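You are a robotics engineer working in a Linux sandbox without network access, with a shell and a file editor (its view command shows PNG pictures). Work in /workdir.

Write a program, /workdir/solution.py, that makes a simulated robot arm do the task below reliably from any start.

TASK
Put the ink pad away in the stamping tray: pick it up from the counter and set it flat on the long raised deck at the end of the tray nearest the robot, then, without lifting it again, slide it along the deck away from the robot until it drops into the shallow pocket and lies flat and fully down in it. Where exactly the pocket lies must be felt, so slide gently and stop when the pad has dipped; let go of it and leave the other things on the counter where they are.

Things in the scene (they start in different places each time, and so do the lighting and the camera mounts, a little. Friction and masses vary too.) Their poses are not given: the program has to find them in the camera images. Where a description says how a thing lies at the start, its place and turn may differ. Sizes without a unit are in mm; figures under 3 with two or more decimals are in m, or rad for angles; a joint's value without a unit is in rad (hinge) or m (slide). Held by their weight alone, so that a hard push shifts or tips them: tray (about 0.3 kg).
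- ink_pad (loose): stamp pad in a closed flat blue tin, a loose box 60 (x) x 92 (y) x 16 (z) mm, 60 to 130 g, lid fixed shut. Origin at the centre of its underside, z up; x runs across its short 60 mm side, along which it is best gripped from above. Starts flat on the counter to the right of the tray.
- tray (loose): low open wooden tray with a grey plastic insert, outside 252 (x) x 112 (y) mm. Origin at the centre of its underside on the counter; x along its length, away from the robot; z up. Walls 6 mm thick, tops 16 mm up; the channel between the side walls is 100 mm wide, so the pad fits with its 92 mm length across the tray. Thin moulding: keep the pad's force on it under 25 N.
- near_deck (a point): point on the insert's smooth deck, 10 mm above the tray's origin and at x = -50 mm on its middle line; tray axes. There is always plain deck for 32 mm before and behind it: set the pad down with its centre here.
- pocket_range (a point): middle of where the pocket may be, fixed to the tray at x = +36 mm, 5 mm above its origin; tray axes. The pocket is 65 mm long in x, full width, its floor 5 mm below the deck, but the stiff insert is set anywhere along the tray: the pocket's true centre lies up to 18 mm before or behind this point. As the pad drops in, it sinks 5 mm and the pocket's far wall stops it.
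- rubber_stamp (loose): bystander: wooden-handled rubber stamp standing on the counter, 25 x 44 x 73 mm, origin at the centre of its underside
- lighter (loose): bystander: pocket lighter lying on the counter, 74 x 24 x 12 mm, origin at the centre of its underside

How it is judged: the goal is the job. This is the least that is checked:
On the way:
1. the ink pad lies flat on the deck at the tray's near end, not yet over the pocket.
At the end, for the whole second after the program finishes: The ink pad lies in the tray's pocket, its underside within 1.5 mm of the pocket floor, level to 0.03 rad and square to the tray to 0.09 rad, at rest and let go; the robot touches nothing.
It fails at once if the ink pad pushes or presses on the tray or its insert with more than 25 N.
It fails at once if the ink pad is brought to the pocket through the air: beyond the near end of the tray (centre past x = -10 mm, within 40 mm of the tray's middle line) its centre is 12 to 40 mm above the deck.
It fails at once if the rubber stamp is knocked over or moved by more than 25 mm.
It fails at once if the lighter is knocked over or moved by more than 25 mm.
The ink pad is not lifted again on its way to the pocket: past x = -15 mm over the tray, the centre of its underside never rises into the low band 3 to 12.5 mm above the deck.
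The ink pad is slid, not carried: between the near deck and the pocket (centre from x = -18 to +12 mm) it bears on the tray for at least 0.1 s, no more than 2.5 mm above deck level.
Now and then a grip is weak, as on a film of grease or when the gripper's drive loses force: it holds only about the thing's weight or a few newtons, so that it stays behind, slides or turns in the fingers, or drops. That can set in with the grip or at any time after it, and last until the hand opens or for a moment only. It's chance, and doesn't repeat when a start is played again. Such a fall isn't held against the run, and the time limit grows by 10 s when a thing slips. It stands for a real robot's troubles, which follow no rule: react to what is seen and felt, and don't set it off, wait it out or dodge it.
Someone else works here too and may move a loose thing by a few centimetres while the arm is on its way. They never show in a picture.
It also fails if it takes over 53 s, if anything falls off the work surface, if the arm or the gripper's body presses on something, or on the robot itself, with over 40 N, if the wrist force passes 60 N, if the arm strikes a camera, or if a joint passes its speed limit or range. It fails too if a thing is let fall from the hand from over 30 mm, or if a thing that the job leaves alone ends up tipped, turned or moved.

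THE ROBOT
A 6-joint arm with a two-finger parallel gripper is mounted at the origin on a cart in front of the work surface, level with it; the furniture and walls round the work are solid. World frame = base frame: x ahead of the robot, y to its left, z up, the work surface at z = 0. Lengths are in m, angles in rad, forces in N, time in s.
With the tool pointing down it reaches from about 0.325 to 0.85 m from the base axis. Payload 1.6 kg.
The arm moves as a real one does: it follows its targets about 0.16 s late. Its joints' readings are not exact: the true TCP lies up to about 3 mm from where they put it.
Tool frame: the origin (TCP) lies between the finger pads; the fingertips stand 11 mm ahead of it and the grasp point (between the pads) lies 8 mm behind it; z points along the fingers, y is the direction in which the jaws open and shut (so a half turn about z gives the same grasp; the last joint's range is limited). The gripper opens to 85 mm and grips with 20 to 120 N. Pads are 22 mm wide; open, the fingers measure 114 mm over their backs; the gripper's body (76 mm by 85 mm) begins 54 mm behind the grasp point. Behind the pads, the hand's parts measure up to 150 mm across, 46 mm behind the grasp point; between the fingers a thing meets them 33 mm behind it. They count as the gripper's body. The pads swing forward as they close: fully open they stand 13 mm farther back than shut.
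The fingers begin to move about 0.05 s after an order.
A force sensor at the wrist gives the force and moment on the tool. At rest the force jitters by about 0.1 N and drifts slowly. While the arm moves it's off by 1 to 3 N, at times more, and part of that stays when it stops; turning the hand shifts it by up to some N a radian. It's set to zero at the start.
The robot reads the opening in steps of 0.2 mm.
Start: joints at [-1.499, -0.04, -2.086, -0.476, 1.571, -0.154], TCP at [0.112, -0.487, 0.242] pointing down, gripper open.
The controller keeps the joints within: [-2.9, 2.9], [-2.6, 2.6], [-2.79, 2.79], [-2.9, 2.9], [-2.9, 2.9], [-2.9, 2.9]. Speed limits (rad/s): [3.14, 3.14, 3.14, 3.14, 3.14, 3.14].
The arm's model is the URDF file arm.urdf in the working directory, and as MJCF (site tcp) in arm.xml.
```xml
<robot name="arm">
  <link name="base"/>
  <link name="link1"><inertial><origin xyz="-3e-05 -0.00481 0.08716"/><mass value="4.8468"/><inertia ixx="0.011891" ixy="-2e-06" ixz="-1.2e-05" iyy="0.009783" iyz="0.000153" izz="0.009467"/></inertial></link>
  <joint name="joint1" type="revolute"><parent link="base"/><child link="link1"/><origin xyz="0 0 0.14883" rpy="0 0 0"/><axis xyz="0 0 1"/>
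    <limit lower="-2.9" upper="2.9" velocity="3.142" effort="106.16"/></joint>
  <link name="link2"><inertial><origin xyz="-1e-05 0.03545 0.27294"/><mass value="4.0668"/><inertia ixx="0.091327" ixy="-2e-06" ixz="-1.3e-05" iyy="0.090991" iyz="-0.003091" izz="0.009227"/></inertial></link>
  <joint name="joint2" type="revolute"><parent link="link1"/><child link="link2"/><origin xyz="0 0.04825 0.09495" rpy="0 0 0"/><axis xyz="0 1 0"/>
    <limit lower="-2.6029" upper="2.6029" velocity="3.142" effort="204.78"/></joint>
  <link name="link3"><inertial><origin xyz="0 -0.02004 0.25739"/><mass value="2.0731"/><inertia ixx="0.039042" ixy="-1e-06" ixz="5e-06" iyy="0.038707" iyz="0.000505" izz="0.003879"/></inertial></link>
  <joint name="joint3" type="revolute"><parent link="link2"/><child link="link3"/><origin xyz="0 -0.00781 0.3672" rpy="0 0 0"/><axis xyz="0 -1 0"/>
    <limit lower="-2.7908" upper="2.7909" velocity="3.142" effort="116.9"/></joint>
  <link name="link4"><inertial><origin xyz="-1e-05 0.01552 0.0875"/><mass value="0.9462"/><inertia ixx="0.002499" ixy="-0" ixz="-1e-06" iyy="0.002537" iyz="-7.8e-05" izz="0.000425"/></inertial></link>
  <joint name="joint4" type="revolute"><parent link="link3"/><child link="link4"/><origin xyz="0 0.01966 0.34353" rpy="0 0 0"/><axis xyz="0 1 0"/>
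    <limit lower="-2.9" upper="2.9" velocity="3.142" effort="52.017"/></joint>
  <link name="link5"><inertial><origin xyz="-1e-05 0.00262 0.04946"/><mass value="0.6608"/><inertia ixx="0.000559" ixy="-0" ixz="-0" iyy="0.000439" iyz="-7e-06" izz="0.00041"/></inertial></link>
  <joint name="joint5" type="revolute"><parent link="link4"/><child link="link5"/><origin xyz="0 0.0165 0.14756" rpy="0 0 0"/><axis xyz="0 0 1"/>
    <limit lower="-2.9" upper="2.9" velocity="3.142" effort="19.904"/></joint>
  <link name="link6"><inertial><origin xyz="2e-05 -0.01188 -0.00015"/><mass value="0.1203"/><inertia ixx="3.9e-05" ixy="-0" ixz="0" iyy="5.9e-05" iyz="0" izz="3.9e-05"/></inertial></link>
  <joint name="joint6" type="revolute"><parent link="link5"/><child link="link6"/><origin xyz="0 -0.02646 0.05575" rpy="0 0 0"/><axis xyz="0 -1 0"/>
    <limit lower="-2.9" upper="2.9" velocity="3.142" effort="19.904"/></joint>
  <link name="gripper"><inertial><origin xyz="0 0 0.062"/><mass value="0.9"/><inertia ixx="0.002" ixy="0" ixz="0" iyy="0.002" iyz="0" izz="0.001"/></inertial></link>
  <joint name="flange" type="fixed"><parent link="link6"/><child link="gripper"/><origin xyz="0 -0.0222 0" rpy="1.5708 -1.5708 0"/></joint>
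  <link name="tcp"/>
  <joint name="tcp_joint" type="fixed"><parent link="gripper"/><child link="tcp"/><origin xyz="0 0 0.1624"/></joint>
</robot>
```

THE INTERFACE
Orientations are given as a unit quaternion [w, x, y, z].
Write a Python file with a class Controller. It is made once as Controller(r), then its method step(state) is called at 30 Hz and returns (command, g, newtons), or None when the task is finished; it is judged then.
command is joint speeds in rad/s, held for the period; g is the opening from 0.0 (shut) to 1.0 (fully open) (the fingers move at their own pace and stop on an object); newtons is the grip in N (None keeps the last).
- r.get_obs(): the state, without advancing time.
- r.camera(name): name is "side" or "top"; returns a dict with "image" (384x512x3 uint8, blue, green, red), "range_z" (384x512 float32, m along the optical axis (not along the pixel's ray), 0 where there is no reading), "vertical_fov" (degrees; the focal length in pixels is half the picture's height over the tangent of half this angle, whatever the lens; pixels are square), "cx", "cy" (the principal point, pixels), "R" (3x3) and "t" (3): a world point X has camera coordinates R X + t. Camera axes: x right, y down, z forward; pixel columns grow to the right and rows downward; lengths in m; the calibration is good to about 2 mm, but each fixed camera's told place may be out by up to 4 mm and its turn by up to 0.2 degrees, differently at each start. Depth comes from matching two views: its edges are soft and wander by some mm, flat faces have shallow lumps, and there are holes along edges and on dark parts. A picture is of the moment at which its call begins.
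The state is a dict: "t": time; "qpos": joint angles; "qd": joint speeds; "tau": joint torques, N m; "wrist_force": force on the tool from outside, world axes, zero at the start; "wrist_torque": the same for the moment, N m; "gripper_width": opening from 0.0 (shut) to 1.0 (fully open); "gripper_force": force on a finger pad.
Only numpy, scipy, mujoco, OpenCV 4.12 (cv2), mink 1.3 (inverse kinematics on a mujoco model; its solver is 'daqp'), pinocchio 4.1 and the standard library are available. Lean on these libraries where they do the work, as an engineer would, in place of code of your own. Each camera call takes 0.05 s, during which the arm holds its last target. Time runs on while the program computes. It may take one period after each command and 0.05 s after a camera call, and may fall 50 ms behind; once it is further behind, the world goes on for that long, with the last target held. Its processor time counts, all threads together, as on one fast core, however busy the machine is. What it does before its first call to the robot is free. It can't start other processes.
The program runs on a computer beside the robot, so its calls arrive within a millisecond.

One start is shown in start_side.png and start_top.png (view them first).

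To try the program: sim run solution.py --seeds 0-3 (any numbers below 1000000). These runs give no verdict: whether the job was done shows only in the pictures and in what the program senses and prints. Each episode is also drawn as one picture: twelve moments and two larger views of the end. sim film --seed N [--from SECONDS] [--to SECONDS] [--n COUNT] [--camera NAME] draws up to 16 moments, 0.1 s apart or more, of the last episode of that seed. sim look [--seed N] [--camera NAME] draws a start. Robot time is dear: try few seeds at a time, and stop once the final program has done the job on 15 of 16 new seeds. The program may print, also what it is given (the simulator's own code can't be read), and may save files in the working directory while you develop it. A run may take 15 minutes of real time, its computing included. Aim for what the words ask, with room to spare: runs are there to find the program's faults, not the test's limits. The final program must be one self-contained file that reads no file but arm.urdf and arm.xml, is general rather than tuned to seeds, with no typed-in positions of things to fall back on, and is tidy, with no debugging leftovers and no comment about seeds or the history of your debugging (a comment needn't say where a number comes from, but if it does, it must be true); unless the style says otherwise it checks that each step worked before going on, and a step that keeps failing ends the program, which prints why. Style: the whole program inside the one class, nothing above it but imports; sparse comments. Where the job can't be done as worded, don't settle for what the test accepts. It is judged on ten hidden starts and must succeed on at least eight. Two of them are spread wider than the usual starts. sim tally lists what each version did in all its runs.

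```bash
cd /workdir; ls -la; cat arm.xml; sim --help
```

View /workdir/start_side.png

View /workdir/start_top.png

```text
total 588
drwxr-xr-x  3 agent agent   4096 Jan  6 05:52 .
drwxr-xr-x 23 root  root    4096 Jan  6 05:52 ..
-rw-r--r--  1 agent agent   3058 Jan  1  1970 arm.urdf
-rw-r--r--  1 agent agent   2099 Jan  1  1970 arm.xml
drwxr-xr-x  2 agent agent   4096 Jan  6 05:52 pics
-rw-r--r--  1 agent agent 319276 Jan  1  1970 start_side.png
-rw-r--r--  1 agent agent 259713 Jan  1  1970 start_top.png
<mujoco model="arm">
  <compiler angle="radian" eulerseq="XYZ"/>
  <worldbody>
    <body name="link1" pos="0 0 0.14883" euler="0 0 0">
      <joint name="joint1" axis="0 0 1" range="-2.9 2.9" armature="0.575"/>
      <inertial pos="-3e-05 -0.00481 0.08716" mass="4.8468" fullinertia="0.011891 0.009783 0.009467 -2e-06 -1.2e-05 0.000153"/>
      <body name="link2" pos="0 0.04825 0.09495" euler="0 0 0">
        <joint name="joint2" axis="0 1 0" range="-2.6029 2.6029" armature="0.982"/>
        <inertial pos="-1e-05 0.03545 0.27294" mass="4.0668" fullinertia="0.091327 0.090991 0.009227 -2e-06 -1.3e-05 -0.003091"/>
        <body name="link3" pos="0 -0.00781 0.3672" euler="0 0 0">
          <joint name="joint3" axis="0 -1 0" range="-2.7908 2.7909" armature="0.412"/>
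          <inertial pos="0 -0.02004 0.25739" mass="2.0731" fullinertia="0.039042 0.038707 0.003879 -1e-06 5e-06 0.000505"/>
          <body name="link4" pos="0 0.01966 0.34353" euler="0 0 0">
            <joint name="joint4" axis="0 1 0" range="-2.9 2.9" armature="0.0703"/>
            <inertial pos="-1e-05 0.01552 0.0875" mass="0.9462" fullinertia="0.002499 0.002537 0.000425 -0 -1e-06 -7.8e-05"/>
            <body name="link5" pos="0 0.0165 0.14756" euler="0 0 0">
              <joint name="joint5" axis="0 0 1" range="-2.9 2.9" armature="0.0204"/>
              <inertial pos="-1e-05 0.00262 0.04946" mass="0.6608" fullinertia="0.000559 0.000439 0.00041 -0 -0 -7e-06"/>
              <body name="link6" pos="0 -0.02646 0.05575" euler="0 0 0">
                <joint name="joint6" axis="0 -1 0" range="-2.9 2.9" armature="0.0141"/>
                <inertial pos="2e-05 -0.01188 -0.00015" mass="0.1203" fullinertia="3.9e-05 5.9e-05 3.9e-05 -0 0 0"/>
                <body name="gripper" pos="0 -0.0222 0" euler="1.5708 -1.5708 0">
                  <inertial pos="0 0 0.062" mass="0.9" diaginertia="0.002 0.002 0.001"/>
                  <site name="tcp" pos="0 0 0.1624"/>
                </body>
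              </body>
            </body>
          </body>
        </body>
      </body>
    </body>
  </worldbody>
</mujoco>usage: sim [-h] {run,look,film,tally} ...

positional arguments:
  {run,look,film,tally}

options:
  -h, --help            show this help message and exit
```

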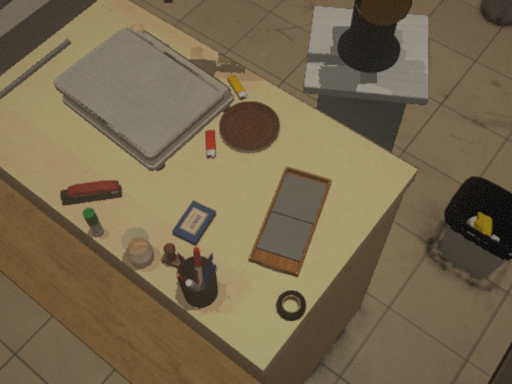

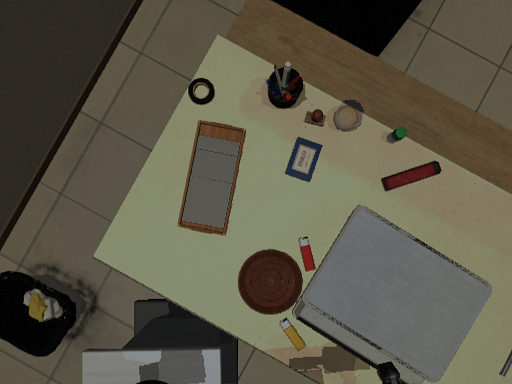

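```bash
cd /workdir; sim run --help; sim look --help; sim film --help; sim tally; nproc; python3 -c "import matplotlib; print('mpl')"
mkdir -p data
cat > grab.py <<'E'
import numpy as np, pickle, os, time
class Controller:
    def __init__(s,r):
        s.r=r
    def step(s,st):
        d={n:[s.r.camera(n) for _ in range(3)] for n in('top','side')}
        d['st']=st
        import zlib
        k=len(os.listdir('/workdir/data'))
        name='/workdir/data/c_%d.pkl'%zlib.crc32(d['top'][0]['t'].tobytes())
        pickle.dump(d,open(name,'wb'))
        print(name,st, {n:{k:v for k,v in d[n][0].items() if k not in('image','range_z')} for n in('top','side')})
        return None
E
sim run grab.py --seeds 0-1
```

```text
usage: sim run [-h] [--seeds SEEDS] [--film] program

positional arguments:
  program

options:
  -h, --help     show this help message and exit
  --seeds SEEDS
  --film
usage: sim look [-h] [--seed SEED] [--camera CAMERA]

options:
  -h, --help       show this help message and exit
  --seed SEED
  --camera CAMERA
usage: sim film [-h] [--seed SEED] [--from START] [--to STOP] [--n N]
                [--camera CAMERA]

options:
  -h, --help       show this help message and exit
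  --seed SEED
  --from START
  --to STOP
  --n N
  --camera CAMERA
no runs yet
4
seed 0: ran (1.6 s)
  peaks (forces smoothed over 0.04 s; joint_speed as a share of its limit): {'wrist_N': 0.01, 'joint_speed': 0.0}
  printed:
    /workdir/data/c_3830279844.pkl {'t': 0.0, 'qpos': array([-1.49862408, -0.03977717, -2.08635507, -0.4733887 ,  1.57015716,
           -0.15381036]), 'qd': array([ 0.0011087 , -0.0007687 , -0.00124909, -0.00038471, -0.00173722,
            0.00015208]), 'tau': array([ 1.19229636e-02, -1.98159580e+01,  1.96981184e+01, -4.30819840e+00,
           -2.83319335e-03,  5.59572902e-03]), 'wrist_force': array([0., 0., 0.]), 'wrist_torque': array([-2.77938275e-05, -3.91068032e-04,  2.36561120e-04]), 'gripper_force': 0.0, 'gripper_width': 0.9988992974238876} {'top': {'vertical_fov': 36.01062445471962, 'cx': 250.61327452668516, 'cy': 189.21089117252876, 'R': array([[ 0.00410935, -0.99999017,  0.00166753],
           [-0.99813847, -0.0042032 , -0.06084346],
           [ 0.06084987, -0.0014144 , -0.99814593]]), 't': array([-0.2257235 ,  0.53490404,  1.32280183])}, 'side': {'vertical_fov': 35.131585800641595, 'cx': 257.7573933161515, 'cy': 200.78098407774993, 'R': array([[-0.19466848,  0.98084603, -0.00672662],
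           [ 0.84610693,  0.16444975, -0.50701021],
           [-0.49619276, -0.10439034, -0.8619138 ]]), 't': array([ 0.34880691, -0.37071248,  1.57840035])}}
seed 1: ran (1.6 s)
  peaks (forces smoothed over 0.04 s; joint_speed as a share of its limit): {'wrist_N': 0.01, 'joint_speed': 0.0}
  printed:
    /workdir/data/c_1594814255.pkl {'t': 0.0, 'qpos': array([-1.49861923, -0.03977272, -2.08636184, -0.47339353,  1.57015853,
           -0.15379753]), 'qd': array([-0.00035016,  0.0002597 , -0.00093794,  0.0004055 ,  0.00232234,
            0.00199283]), 'tau': array([ 1.49401287e-02, -1.98342028e+01,  1.97050046e+01, -4.30613216e+00,
            1.25416085e-02,  1.29869583e-02]), 'wrist_force': array([0., 0., 0.]), 'wrist_torque': array([0.0045327 , 0.00302163, 0.00170797]), 'gripper_force': 0.0, 'gripper_width': 0.9988992974238876} {'top': {'vertical_fov': 36.01062445471962, 'cx': 250.61327452668516, 'cy': 189.21089117252876, 'R': array([[-0.01938336, -0.99978656,  0.00714917],
           [-0.99916031,  0.01911207, -0.03624088],
           [ 0.03609651, -0.00784564, -0.99931751]]), 't': array([-0.23380158,  0.50960276,  1.33114385])}, 'side': {'vertical_fov': 35.131585800641595, 'cx': 257.7573933161515, 'cy': 200.78098407774993, 'R': array([[-0.20759394,  0.97819821, -0.00574682],
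           [ 0.84468075,  0.17628954, -0.50540719],
           [-0.4933753 , -0.1097737 , -0.86286184]]), 't': array([ 0.36108683, -0.37367221,  1.60463704])}}
2 run
Traceback (most recent call last):
  File "<string>", line 1, in <module>
    import matplotlib; print('mpl')
    ^^^^^^^^^^^^^^^^^
ModuleNotFoundError: No module named 'matplotlib'
```

```bash
cd /workdir; ls pics; mv data/c_3830279844.pkl data/s0.pkl; mv data/c_1594814255.pkl data/s1.pkl
sed -i "s/print(name,st.*/print(name)/" grab.py
sim run grab.py --seeds 2-11 > o.txt; python3 - <<'E'
import re,os
t=open('o.txt').read()
for s,n in re.findall(r'seed (\d+):.*?(/workdir/data/c_\d+.pkl)',t,re.S): os.rename(n,f'data/s{s}.pkl')
import pickle,cv2,numpy as np
ims=[pickle.load(open(f'data/s{s}.pkl','rb'))['top'][0]['image'] for s in range(12)]
cv2.imwrite('m.png',np.vstack([np.hstack(ims[i:i+4]) for i in (0,4,8)]))
ims=[pickle.load(open(f'data/s{s}.pkl','rb'))['side'][0]['image'] for s in range(12)]
cv2.imwrite('m2.png',np.vstack([np.hstack(ims[i:i+4]) for i in (0,4,8)]))
E
```

View /workdir/m.png

View /workdir/m2.png

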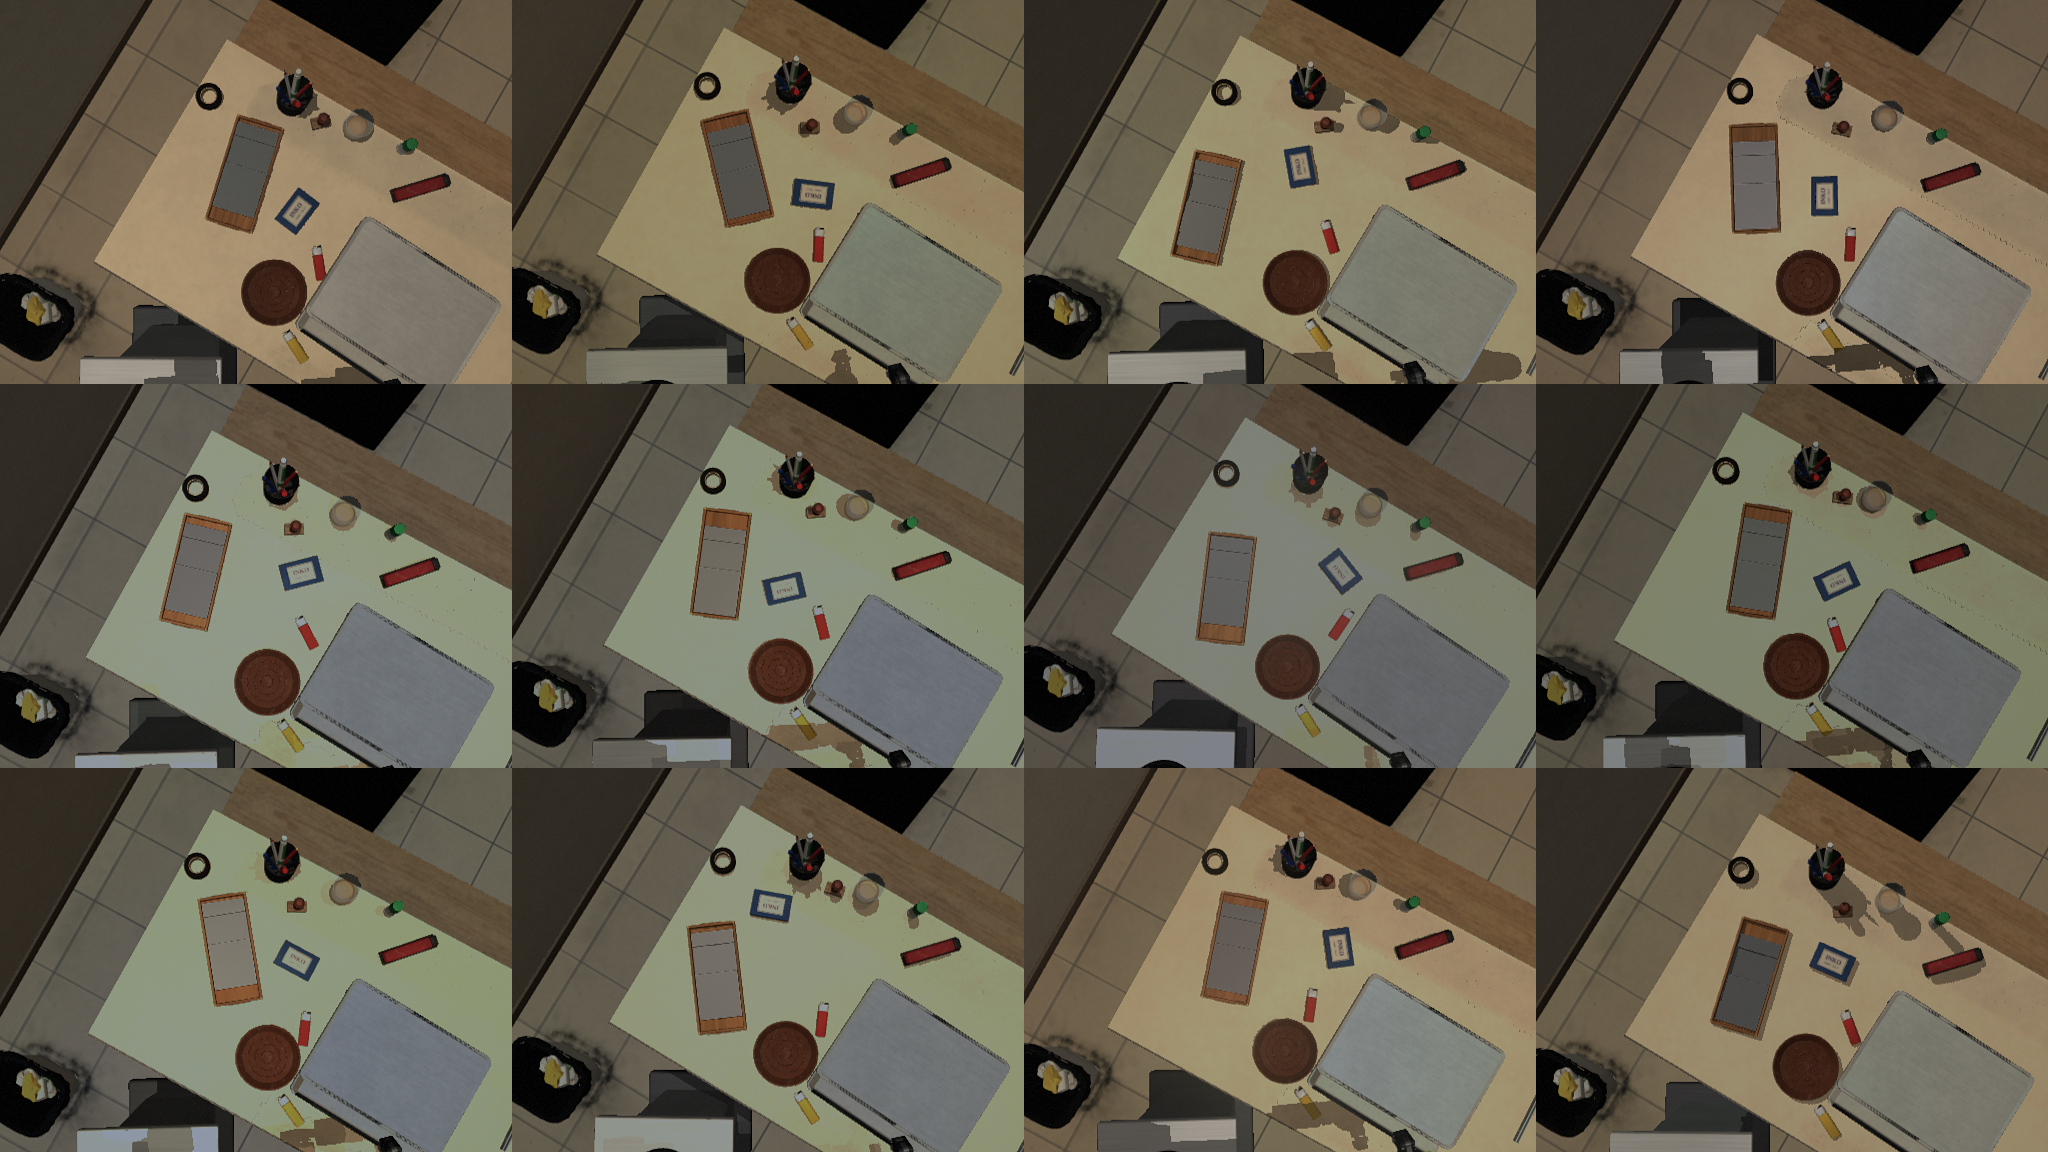

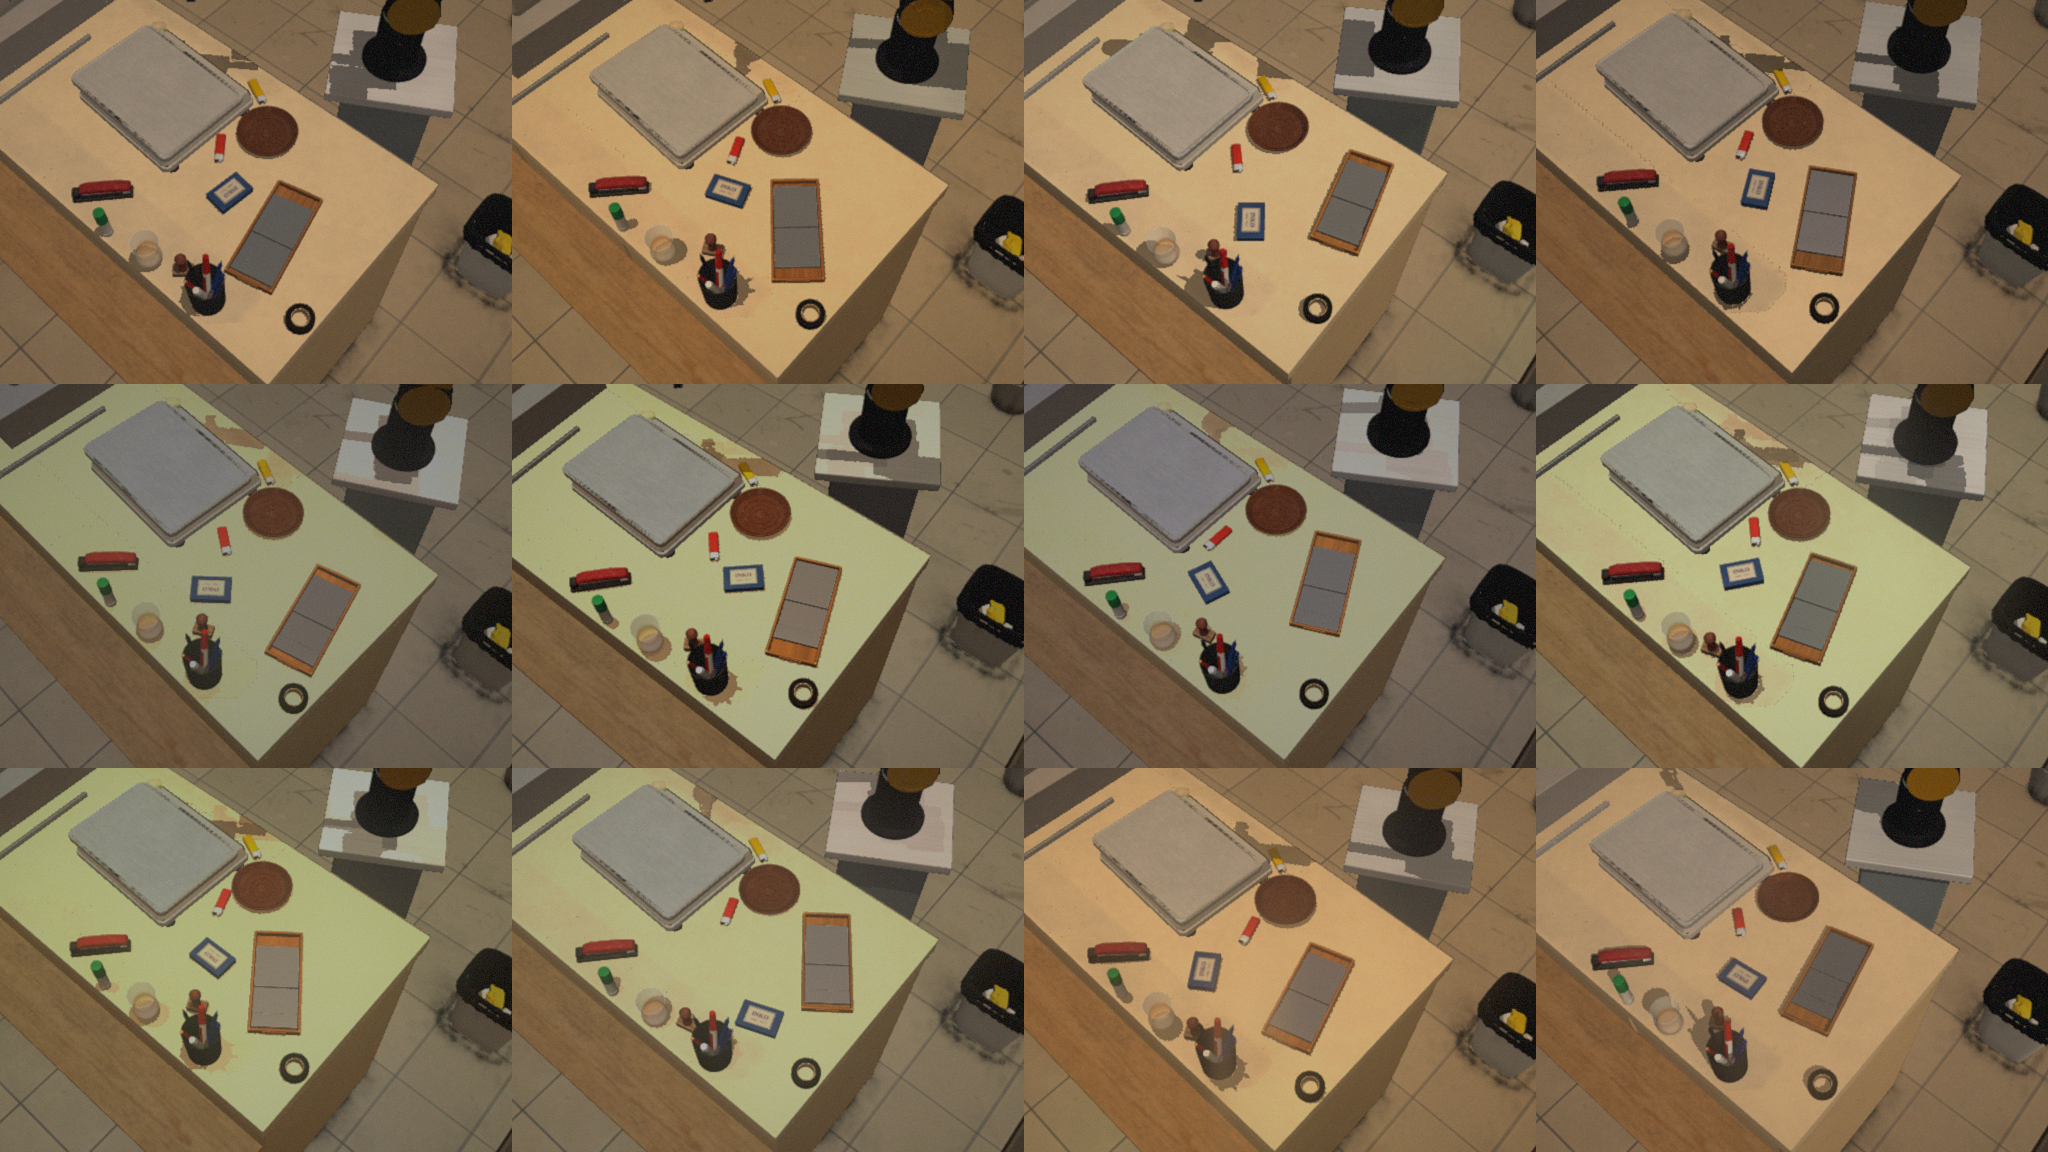

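```bash
cd /workdir; cat > v.py <<'E'
import pickle,cv2,numpy as np
def load(s): return pickle.load(open(f'data/s{s}.pkl','rb'))
def foc(c): return 192/np.tan(np.radians(c['vertical_fov'])/2)
def cloud(c):
    v,u=np.mgrid[:384,:512]; z=c['range_z']; f=foc(c)
    P=np.stack([(u-c['cx'])/f*z,(v-c['cy'])/f*z,z],-1)
    return (P-c['t'])@c['R']
def ortho(c,img,z,x0=.85,y0=.45,res=.0007,n=(850,1000),interp=cv2.INTER_CUBIC):
    i,j=np.mgrid[:n[0],:n[1]]
    X=np.stack([x0-i*res,y0-j*res,np.full(i.shape,z)],-1)@c['R'].T+c['t'];f=foc(c)
    return cv2.remap(img,(X[...,0]/X[...,2]*f+c['cx']).astype('f4'),(X[...,1]/X[...,2]*f+c['cy']).astype('f4'),interp)
if __name__=='__main__':
    d=load(9);rows=[]
    for n in('top','side'):
        c=d[n][0];P=cloud(c);h=np.clip((P[...,2]+.005)/.03*255,0,255).astype('u1');h=cv2.applyColorMap(h,cv2.COLORMAP_JET);h[c['range_z']==0]=0
        rows.append(np.hstack([ortho(c,c['image'],.016),ortho(c,h,.016,interp=0)]))
        print(np.std(d[n][0]['image'].astype(float)-d[n][1]['image']), np.median(abs(d[n][0]['range_z']-d[n][1]['range_z'])), -c['R'].T@c['t'])
    cv2.imwrite('m.png',np.vstack(rows))
E
python3 v.py
```

View /workdir/m.png

```text
1.3618722112794361 0.004127562 [ 0.42849926 -0.23990977  1.37324148]
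3.114145760808778 0.004406929 [ 1.18390182 -0.13676929  1.18242258]
```

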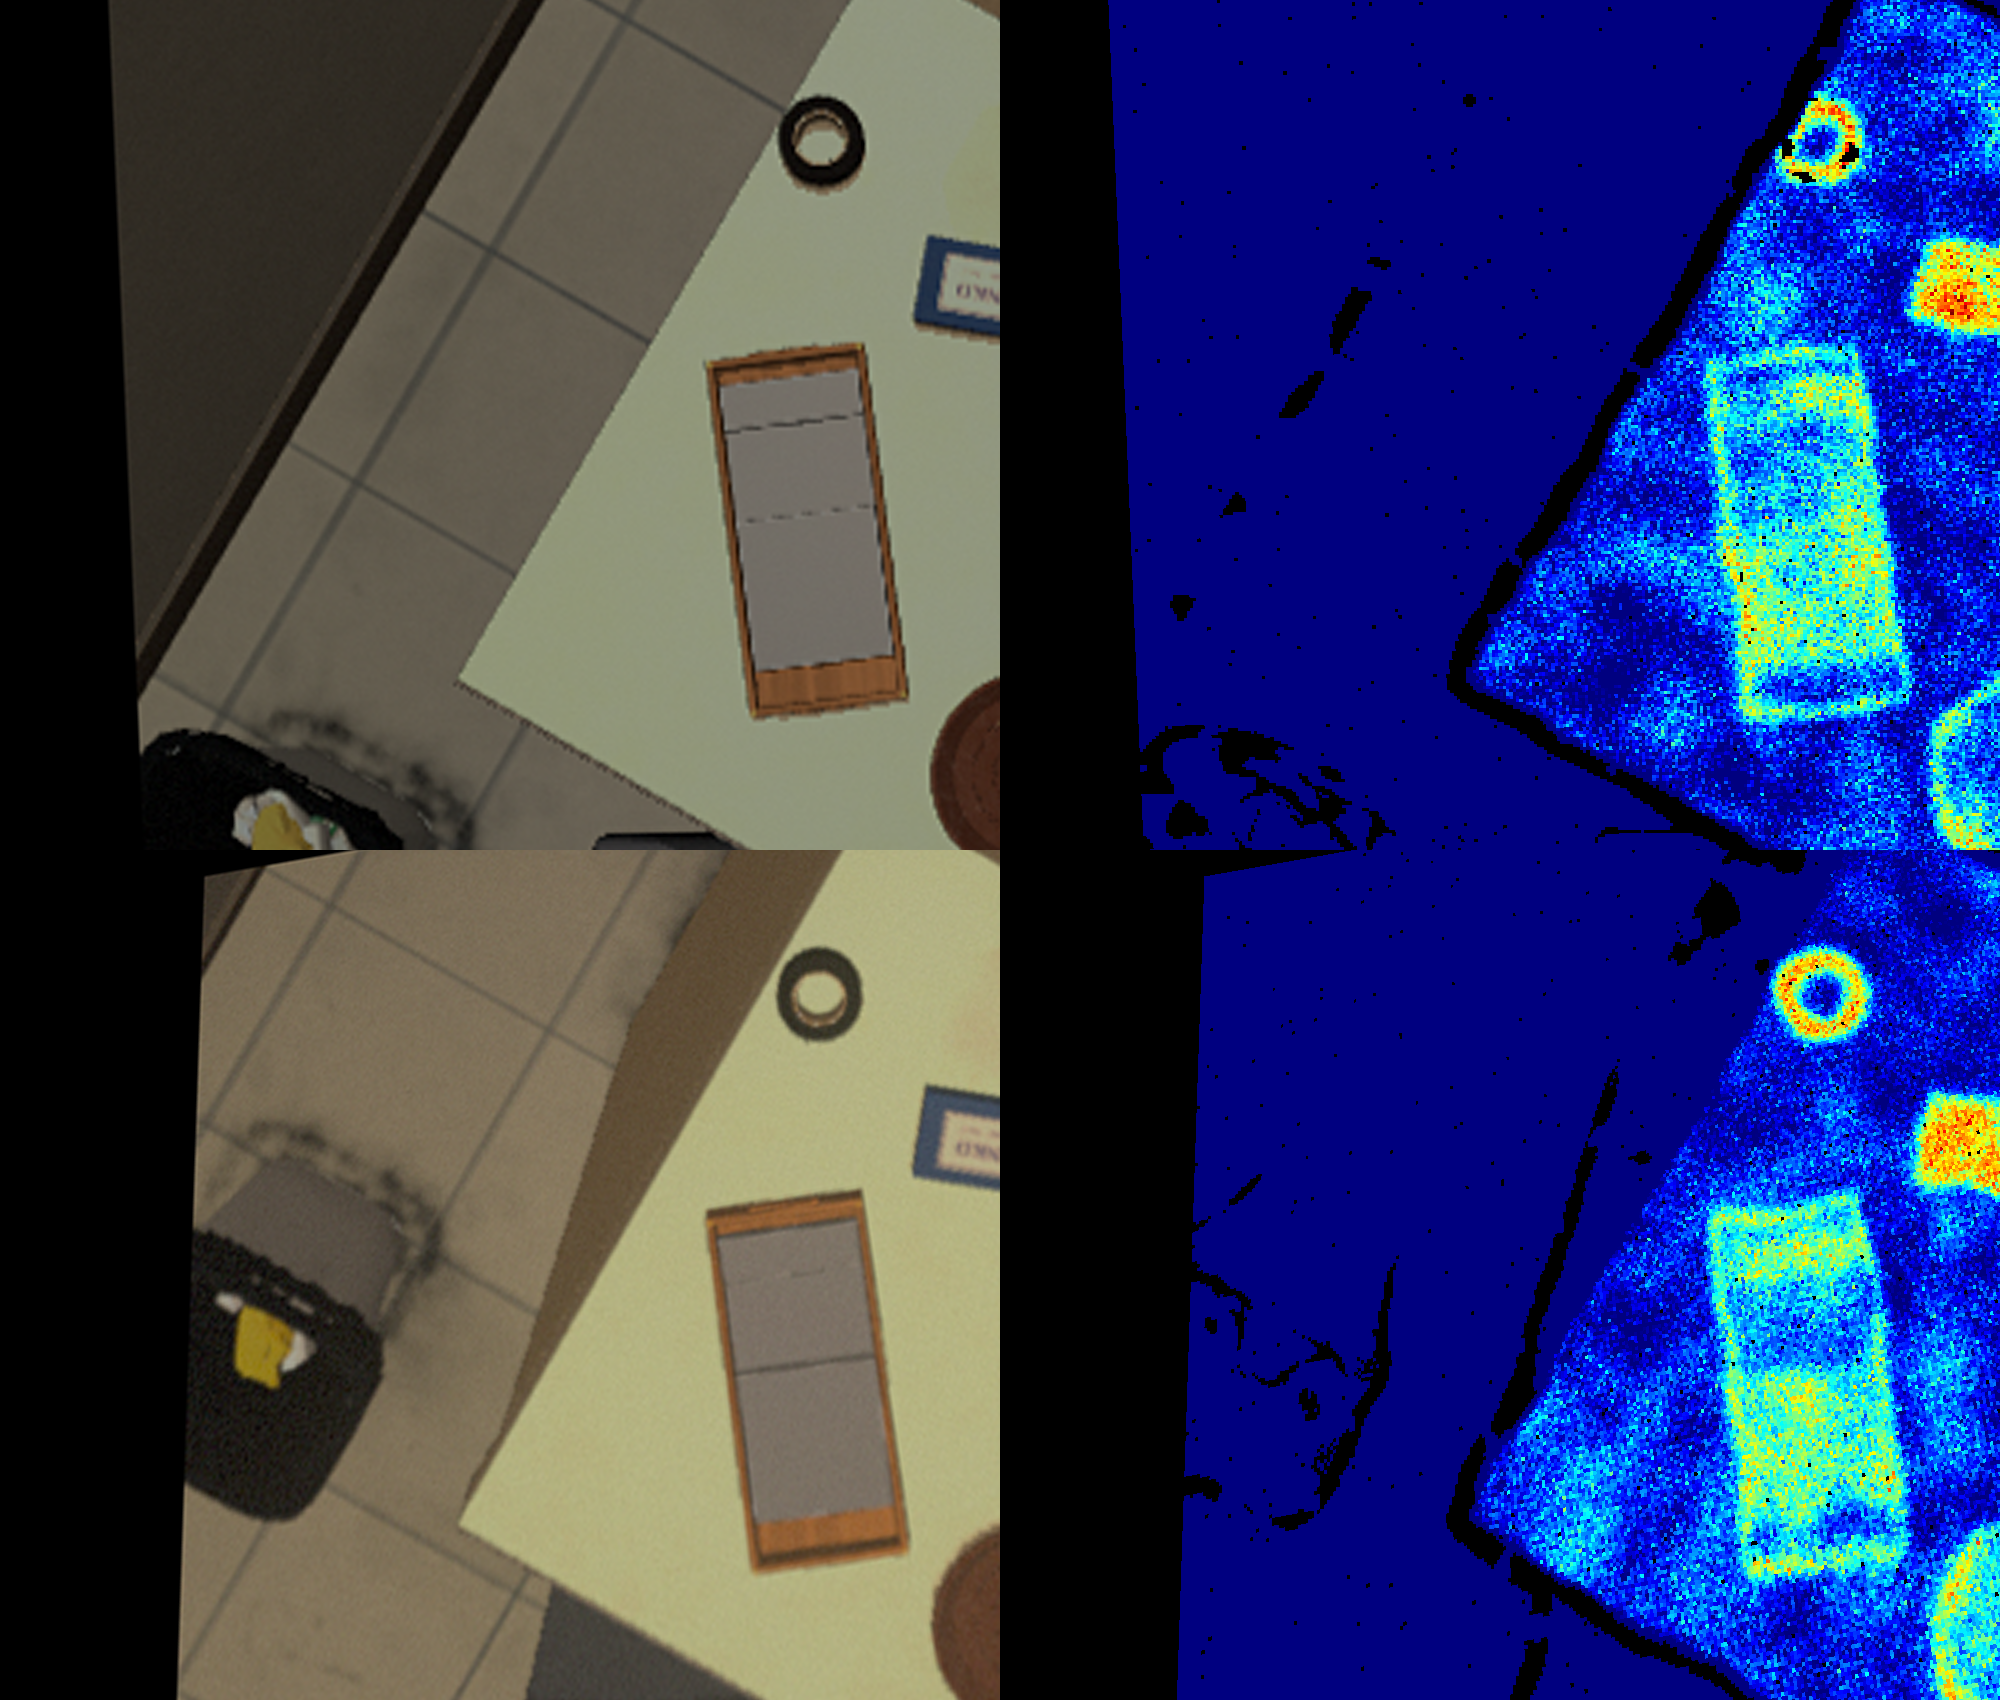

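```bash
cd /workdir; cat > v2.py <<'E'
from v import *
rows=[]
for s in (0,2,6,11):
    d=load(s);row=[]
    for n in('top','side'):
        c=d[n][0];P=cloud(c);im=c['image'].astype('f4')
        m=(abs(P[...,2])<.004)&(c['range_z']>0)&(P[...,0]>.3)
        w=np.median(im[m],0);N=np.log((im+4)/(w+4))
        f=N[...,0]-N[...,2]
        h=cv2.applyColorMap(np.clip(128+f*90,0,255).astype('u1'),cv2.COLORMAP_JET)
        k=dict(x0=.7,y0=.12,res=.001,n=(420,500))
        row+=[ortho(c,c['image'],.016,**k),ortho(c,h,.016,interp=0,**k)]
        print(s,n,w,np.percentile(f[m],[2,50,98]))
    rows.append(np.hstack(row))
cv2.imwrite('m.png',np.vstack(rows))
E
python3 v2.py
```

View /workdir/m.png

```text
0 top [108. 141. 163.] [-0.50806201  0.00579477  0.34099865]
0 side [111. 154. 188.] [-0.05729373  0.00355747  0.08961259]
2 top [108. 143. 155.] [-0.57913065  0.00261925  0.23509447]
2 side [120. 167. 200.] [-0.51082563  0.0027611   0.334209  ]
6 top [117. 130. 126.] [-0.09672058 -0.00116285  0.03282849]
6 side [124. 156. 157.] [-0.8059411  -0.00295782  0.17275523]
11 top [105. 137. 154.] [-0.02436566  0.00634923  0.03603996]
11 side [108. 150. 186.] [-0.03368465  0.0037134   0.05692038]
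```

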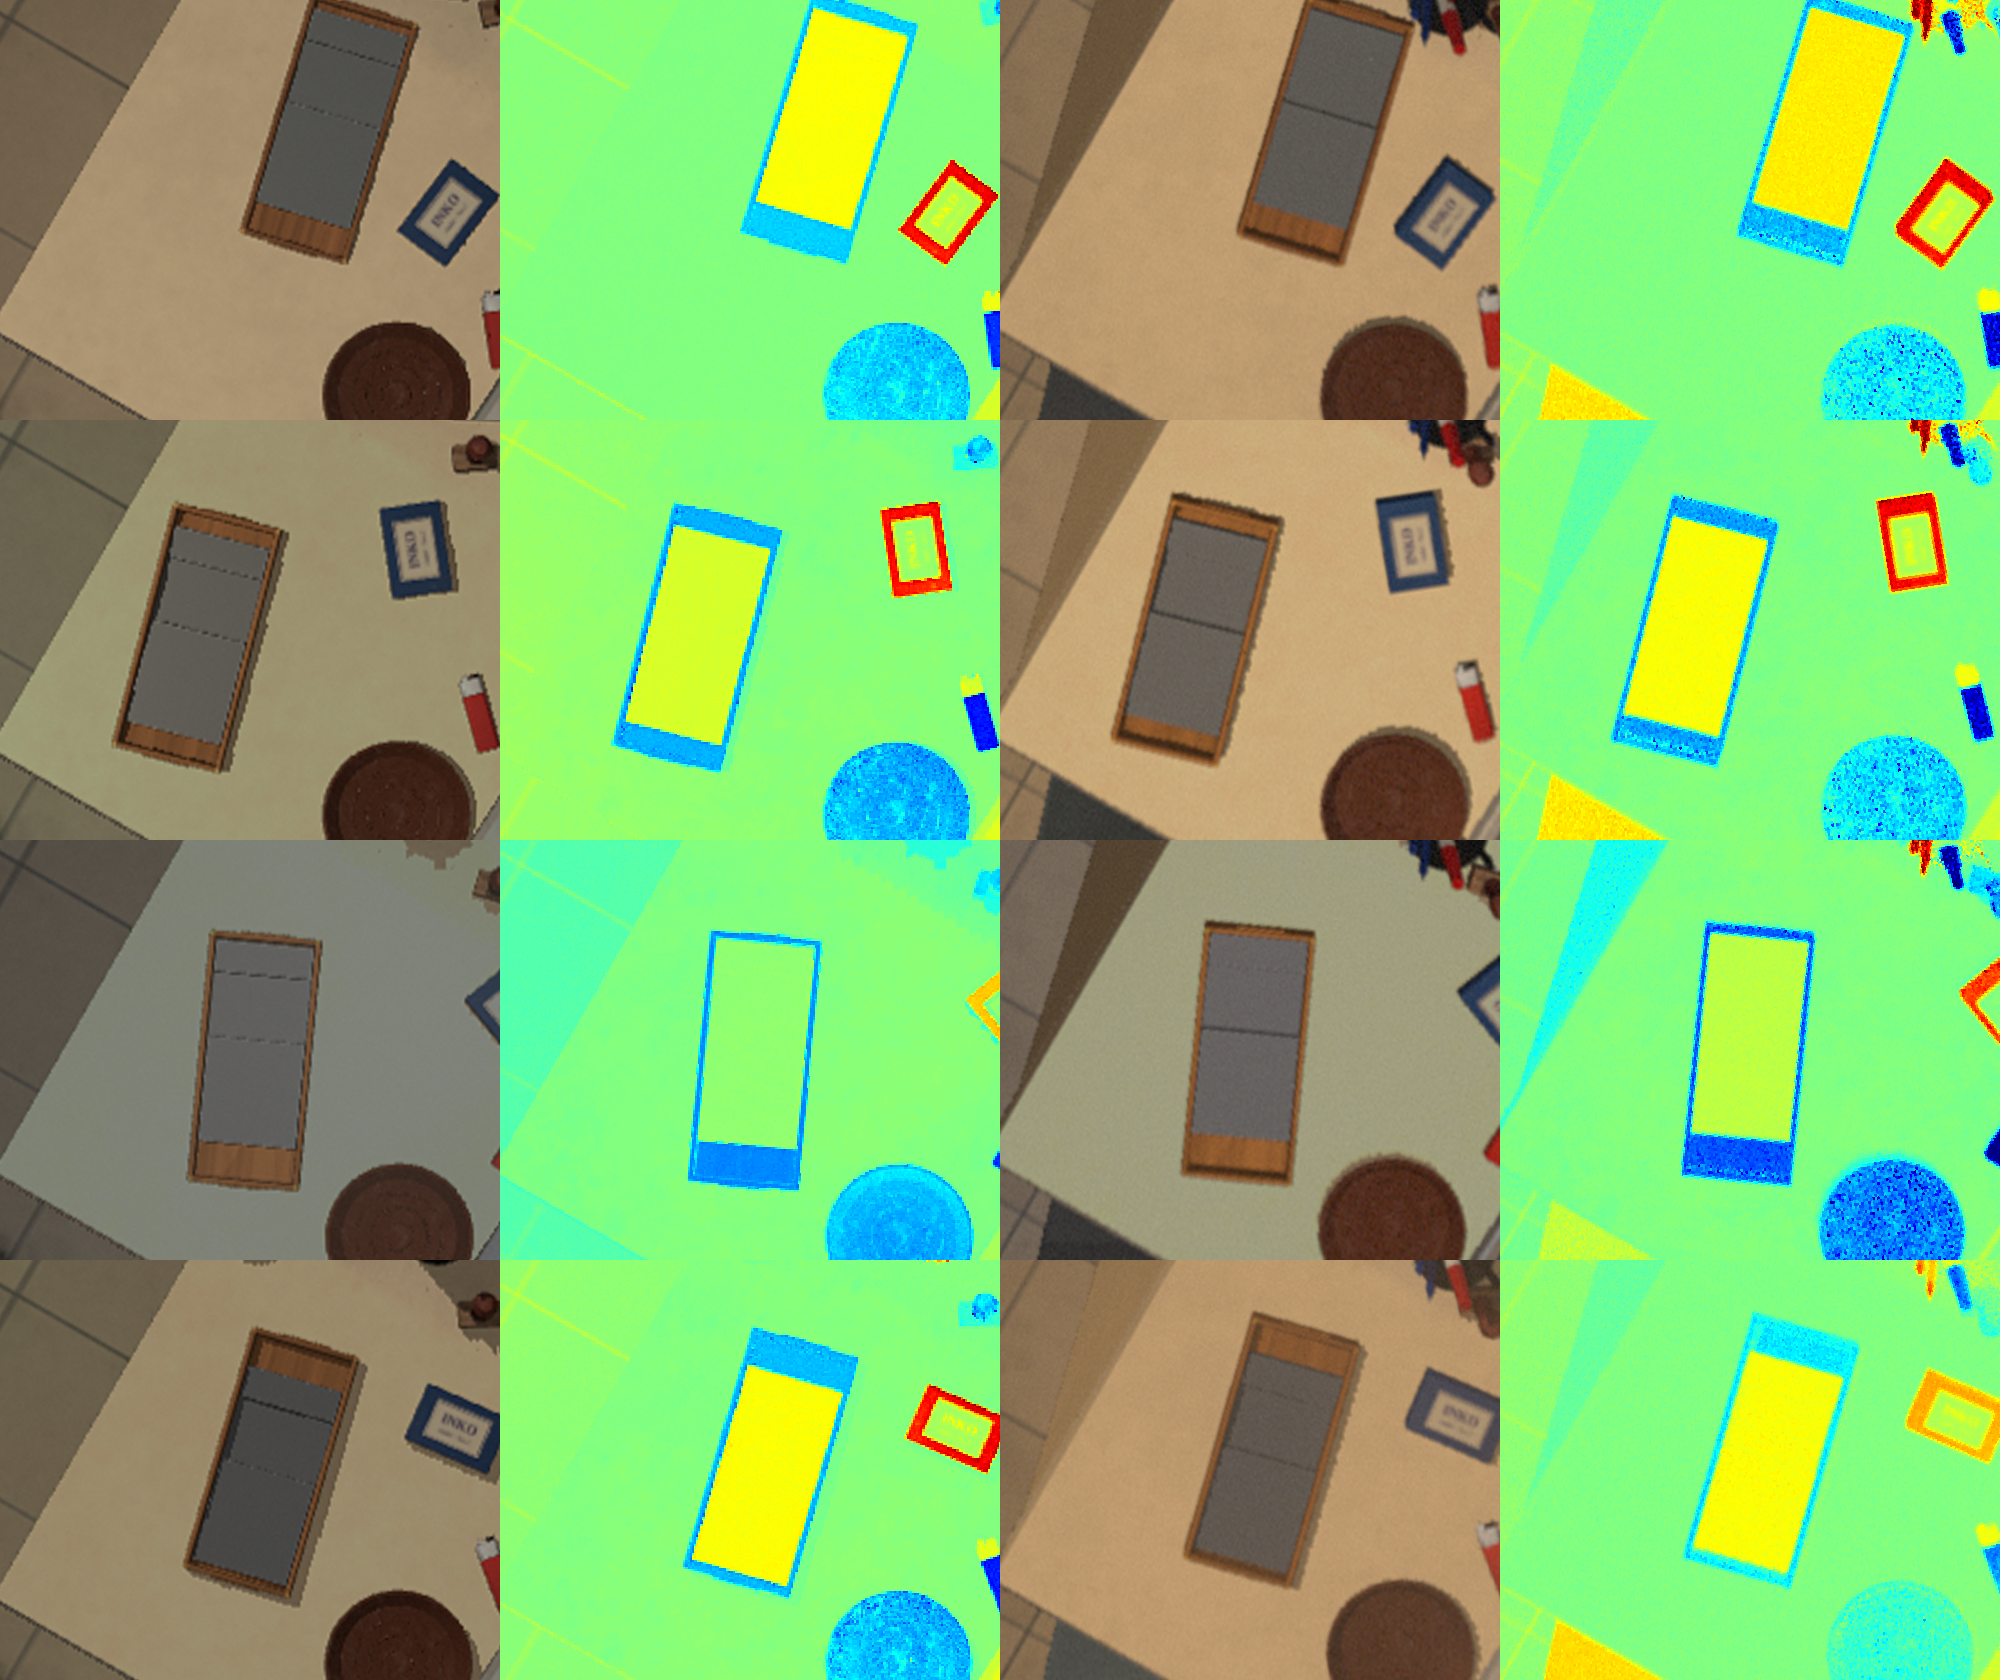

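```bash
cd /workdir; cat > percep.py <<'E'
from types import SimpleNamespace

import cv2
import numpy as np
from scipy.optimize import least_squares
from scipy.spatial.transform import Rotation


class Controller:
    PAD = np.array([0.060, 0.092, 0.016])
    TRAY = np.array([0.252, 0.112, 0.016])

    def __init__(self, r):
        self.r = r
        self.white = {}

    # ---- vision: a pose is [x, y, z, yaw, pitch, roll] of a thing's origin

    @staticmethod
    def rot(pose):
        return Rotation.from_euler("ZYX", pose[3:]).as_matrix()

    def look(self, name):
        c = self.r.camera(name)
        depth = cv2.medianBlur(c["range_z"], 3)
        rows, cols = depth.shape
        f = rows / 2 / np.tan(np.radians(c["vertical_fov"]) / 2)
        K = np.array([[f, 0, c["cx"]], [0, f, c["cy"]], [0, 0, 1]])
        eye = -c["R"].T @ c["t"]
        v, u = np.mgrid[:rows, :cols].astype(np.float32)
        rays = cv2.transform(cv2.merge([u, v, np.ones_like(u)]), c["R"].T @ np.linalg.inv(K))
        xyz = rays * depth[..., None] + eye.astype(np.float32)
        xyz[depth == 0] = np.nan
        # Blue over red, relative to the counter, is blind to shadows and to the light's colour.
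        image = c["image"].astype(np.float32) + 4
        hue = np.log(image[..., 0] / image[..., 2])
        hue -= np.median(hue[np.abs(xyz[..., 2]) < 0.005])
        return SimpleNamespace(P=K @ np.c_[c["R"], c["t"]], eye=eye, xyz=xyz, hue=hue)

    @staticmethod
    def project(view, points):
        p = points @ view.P[:, :3].T + view.P[:, 3]
        return p[..., :2] / p[..., 2:]

    @staticmethod
    def sample(image, uv):
        return cv2.remap(image, uv.astype(np.float32), None, cv2.INTER_LINEAR)

    def tint(self, view, size):
        """How blue (for the pad) or how wooden (for the tray) each pixel is."""
        return np.clip(view.hue if size is self.PAD else -view.hue, 0, 1.5)

    def search(self, views, size, centre, reach, z=0.0):
        """Coarse pose: match the thing's coloured rim in an overhead map."""
        cell = 0.003
        half = int(np.hypot(*size[:2]) / 2 / cell) + 4
        n = int(reach / cell) + half
        grid = np.stack(np.mgrid[-n:n + 1, -n:n + 1], -1) * cell + centre[:2]
        plane = np.dstack([grid, np.full(grid.shape[:2], z + size[2])])
        chart = 0
        for view in views:
            level = ~(np.abs(view.xyz[..., 2] - z - 0.01) > 0.035)
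            chart += self.sample(self.tint(view, size) * level, self.project(view, plane)) / len(views)
        offsets = np.stack(np.mgrid[-half:half + 1, -half:half + 1], -1) * cell
        best = -np.inf, None
        for yaw in np.linspace(0, np.pi, 2 * half, endpoint=False):
            c, s = np.cos(yaw), np.sin(yaw)
            out = (np.abs(offsets @ [[c, -s], [s, c]]) - size[:2] / 2).max(-1)
            rim = (out < 0) & (out > -0.007)
            rest = ((out > 0.002) & (out < 0.009)) | (out < -0.02)
            kernel = (rim / rim.sum() - rest / rest.sum()).astype(np.float32)
            _, score, _, (j, i) = cv2.minMaxLoc(cv2.matchTemplate(chart, kernel, cv2.TM_CCORR))
            if score > best[0]:
                best = score, np.r_[grid[i + half, j + half], z, yaw, 0, 0]
        self.dbg = best[0]
        return best[1]

    def outline(self, view, size, pose):
        """Points on the box's silhouette in its own frame, and the direction of their edges."""
        middle = np.array([0, 0, size[2] / 2])
        eye = (view.eye - pose[:3]) @ self.rot(pose) - middle
        points, along = [], []
        for k, i, j in ((0, 1, 2), (1, 0, 2)):
            for a in (-1, 1):
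                for b in (-1, 1):
                    if (a * eye[i] > size[i] / 2) != (b * eye[j] > size[j] / 2):
                        steps = np.arange(0.005 - size[k] / 2, size[k] / 2 - 0.004, 0.002)
                        p = np.zeros((len(steps), 3))
                        p[:, k], p[:, i], p[:, j] = steps, a * size[i] / 2, b * size[j] / 2
                        points.append(p + middle)
                        along.append(np.tile(np.eye(3)[k], (len(p), 1)))
        return np.vstack(points), np.vstack(along)

    def edges(self, view, size, pose, span):
        """Where the picture shows the silhouette, within span pixels of where it is expected."""
        R = self.rot(pose)
        local, along = self.outline(view, size, pose)
        world = local @ R.T + pose[:3]
        uv = self.project(view, world)
        normal = (self.project(view, world + 0.001 * along @ R.T) - uv)[:, ::-1] * [1, -1]
        normal /= np.linalg.norm(normal, axis=1, keepdims=True)
        normal *= np.sign(((uv - uv.mean(0)) * normal).sum(1, keepdims=True))
        steps = np.arange(-span - 0.75, span + 0.8, 0.25)
        rays = uv[:, None] + steps[:, None] * normal[:, None]
        profile = self.sample(self.tint(view, size), rays)
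        fall = profile[:, :-6] - profile[:, 6:]
        peak = fall.max(1)
        weight = np.maximum(fall - 0.7 * peak[:, None], 0) + 1e-9
        shift = weight @ steps[3:-3] / weight.sum(1)
        tall = self.sample(np.ascontiguousarray(view.xyz[..., 2]), rays)
        hidden = ~(tall < world[:, 2].max() + 0.025).all(1)
        good = ~hidden & (peak > 0.12) & (np.abs(shift) < span - 0.3)
        return local[good], (uv + shift[:, None] * normal)[good], normal[good], len(good)

    def fit(self, views, size, pose, free=(0, 1, 3)):
        """Fit the box's silhouette; also returns the share of it that agrees with the pictures."""
        pose, free = pose.copy(), list(free)
        for span in (4, 2.5, 2):
            found = [self.edges(view, size, pose, span) for view in views]
            if sum(len(f[0]) for f in found) < 15:
                return pose, 0.0

            def misfit(x):
                trial = pose.copy()
                trial[free] += x[1:]
                R = self.rot(trial)
                errors = [((self.project(view, local @ R.T + trial[:3]) - uv) * normal).sum(1) + x[0]
                          for view, (local, uv, normal, _) in zip(views, found)]
                return np.concatenate(errors + [x * np.r_[3, np.full(len(free), 5)]])

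            result = least_squares(misfit, np.zeros(len(free) + 1), loss="soft_l1", f_scale=0.3,
                                   x_scale="jac", max_nfev=12)
            pose[free] += result.x[1:]
        self.dbg2=result.x[0], np.median(abs(result.fun))
        return pose, (np.abs(result.fun[:-len(result.x)]) < 0.7).sum() / sum(f[3] for f in found)
E
cat > t1.py <<'E'
from v import *
from percep import Controller as C
import time
np.set_printoptions(precision=1,suppress=True,linewidth=200)
cv2.setNumThreads(1)
for s in range(12):
    d=load(s)
    class R:
        def camera(_,n): return d[n][0]
    c=C(R());t=time.process_time()
    vs=[c.look('top'),c.look('side')];t1=time.process_time()
    for size in (C.TRAY,C.PAD):
        p=c.search(vs,size,np.array([.5,-.05]),.45)
        o=[]
        for v in vs:
            q,sh=c.fit([v],size,p);o.append((q,sh,c.dbg2))
        print(s,'%.2f'%c.dbg,o[0][0][[0,1,3]]*1e3,(o[1][0]-o[0][0])[[0,1,3]]*1e3,['%.2f %.2f %.2f'%(x[1],*x[2]) for x in o])
    print('    t',t1-t,time.process_time()-t1)
E
OMP_NUM_THREADS=1 python3 t1.py
```

```text
0 0.35 [ 572.4 -208.9 2848.2] [-4.6  3.4  3.5] ['0.97 -0.22 0.12', '0.96 -0.84 0.11']
0 0.82 [ 487.8 -328.7  924.7] [-4.9  3.8  4.8] ['1.00 -0.41 0.19', '1.00 -1.00 0.15']
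    t 0.03303794900000001 0.46744588099999995
1 0.34 [ 555.  -186.2  221.3] [ 3.3 -5.6 -0.9] ['0.98 -0.21 0.14', '0.97 -0.55 0.17']
1 0.68 [ 493.  -357.5 2998.8] [ 2.  -5.7 -4.6] ['1.00 -0.45 0.14', '1.00 -1.03 0.05']
    t 0.021784622000000198 0.42698200899999983
2 0.39 [ 483.3  -76.1 2891.6] [2.6 1.9 2.6] ['0.97 -0.23 0.12', '0.98 -0.65 0.17']
2 0.73 [ 571.5 -295.8 1718.4] [ 2.7  2.9 -0.3] ['1.00 -0.39 0.18', '0.81 -0.69 0.29']
    t 0.015722223999999896 0.4382190910000001
3 0.34 [ 543.9 -161.6   22.9] [ 1.1  3.4 -4.3] ['0.97 -0.32 0.16', '0.95 -0.65 0.14']
3 0.79 [ 500.8 -321.9 1576.4] [-0.   3.4 -5.4] ['1.00 -0.46 0.21', '1.00 -0.84 0.17']
    t 0.016197712999999947 0.42228471
4 0.56 [ 551.2 -121.6 2882.1] [ 3.5 -2.7  6.1] ['0.99 -0.25 0.10', '0.93 -0.63 0.08']
4 0.44 [ 540.7 -360.3  219.5] [ 4.3 -3.5  9.3] ['1.00 -0.60 0.13', '1.00 -0.90 0.07']
    t 0.015524611000000021 0.42403888700000003
5 0.63 [ 551.3 -141.9 2997. ] [-0.3 -0.4  2.9] ['1.00 -0.28 0.16', '0.97 -0.49 0.14']
5 0.58 [ 490.5 -288.2  207.2] [-1.2 -1.3  0.4] ['1.00 -0.53 0.09', '1.00 -0.94 0.13']
    t 0.015431224999999937 0.4296288119999998
6 0.33 [ 479.8 -133.6 3049.4] [ 3.   6.1 -4.2] ['0.93 -0.18 0.11', '0.99 -0.58 0.16']
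6 0.49 [ 526.  -397.  2257.8] [ 0.4  6.3 -1.5] ['1.00 -0.46 0.11', '1.00 -1.01 0.23']
    t 0.015182036000000121 0.43517642599999995
7 0.52 [ 542.  -197.6 2968. ] [-2.6  0.2  0.2] ['0.99 -0.22 0.13', '0.97 -0.67 0.09']
7 0.70 [ 493.7 -372.6  416.3] [-3.6  0.  -1. ] ['1.00 -0.51 0.17', '1.00 -0.95 0.07']
    t 0.017746940000000322 0.4442728950000001
8 0.50 [ 551.1 -198.3  131.8] [-0.8 -4.   0.9] ['1.00 -0.12 0.15', '0.93 -0.30 0.10']
8 0.49 [ 520.1 -351.1 2618.6] [-3.2 -4.9 -1.8] ['1.00 -0.55 0.10', '0.99 -1.03 0.16']
    t 0.016237670999999843 0.4308265680000005
9 0.51 [ 479.4 -114.6  125.8] [-5.9 -0.   4.9] ['0.92 -0.25 0.12', '0.99 -0.64 0.11']
9 0.58 [ 648.9 -238.7 2968.5] [-6.3  0.6  8. ] ['1.00 -0.52 0.13', '1.00 -0.98 0.09']
    t 0.018779517000000467 0.37127463299999963
10 0.27 [ 543.4 -165.7 2922.6] [-2.6  2.5  1.8] ['1.00 -0.24 0.14', '0.95 -0.59 0.11']
10 0.49 [ 537.4 -406.5 1678.9] [-1.8  2.4  3.5] ['1.00 -0.54 0.14', '0.99 -0.69 0.09']
    t 0.015285026000000812 0.41801258199999936
11 0.32 [ 498.1 -150.3 2857.6] [ 8.4 -1.   3.2] ['0.97 -0.26 0.12', '1.00 -0.59 0.11']
11 0.47 [ 532.3 -337.7 2731.4] [ 8.2 -1.7  4.8] ['1.00 -0.51 0.08', '1.00 -0.62 0.10']
    t 0.015963526000000172 0.46292955499999966
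```

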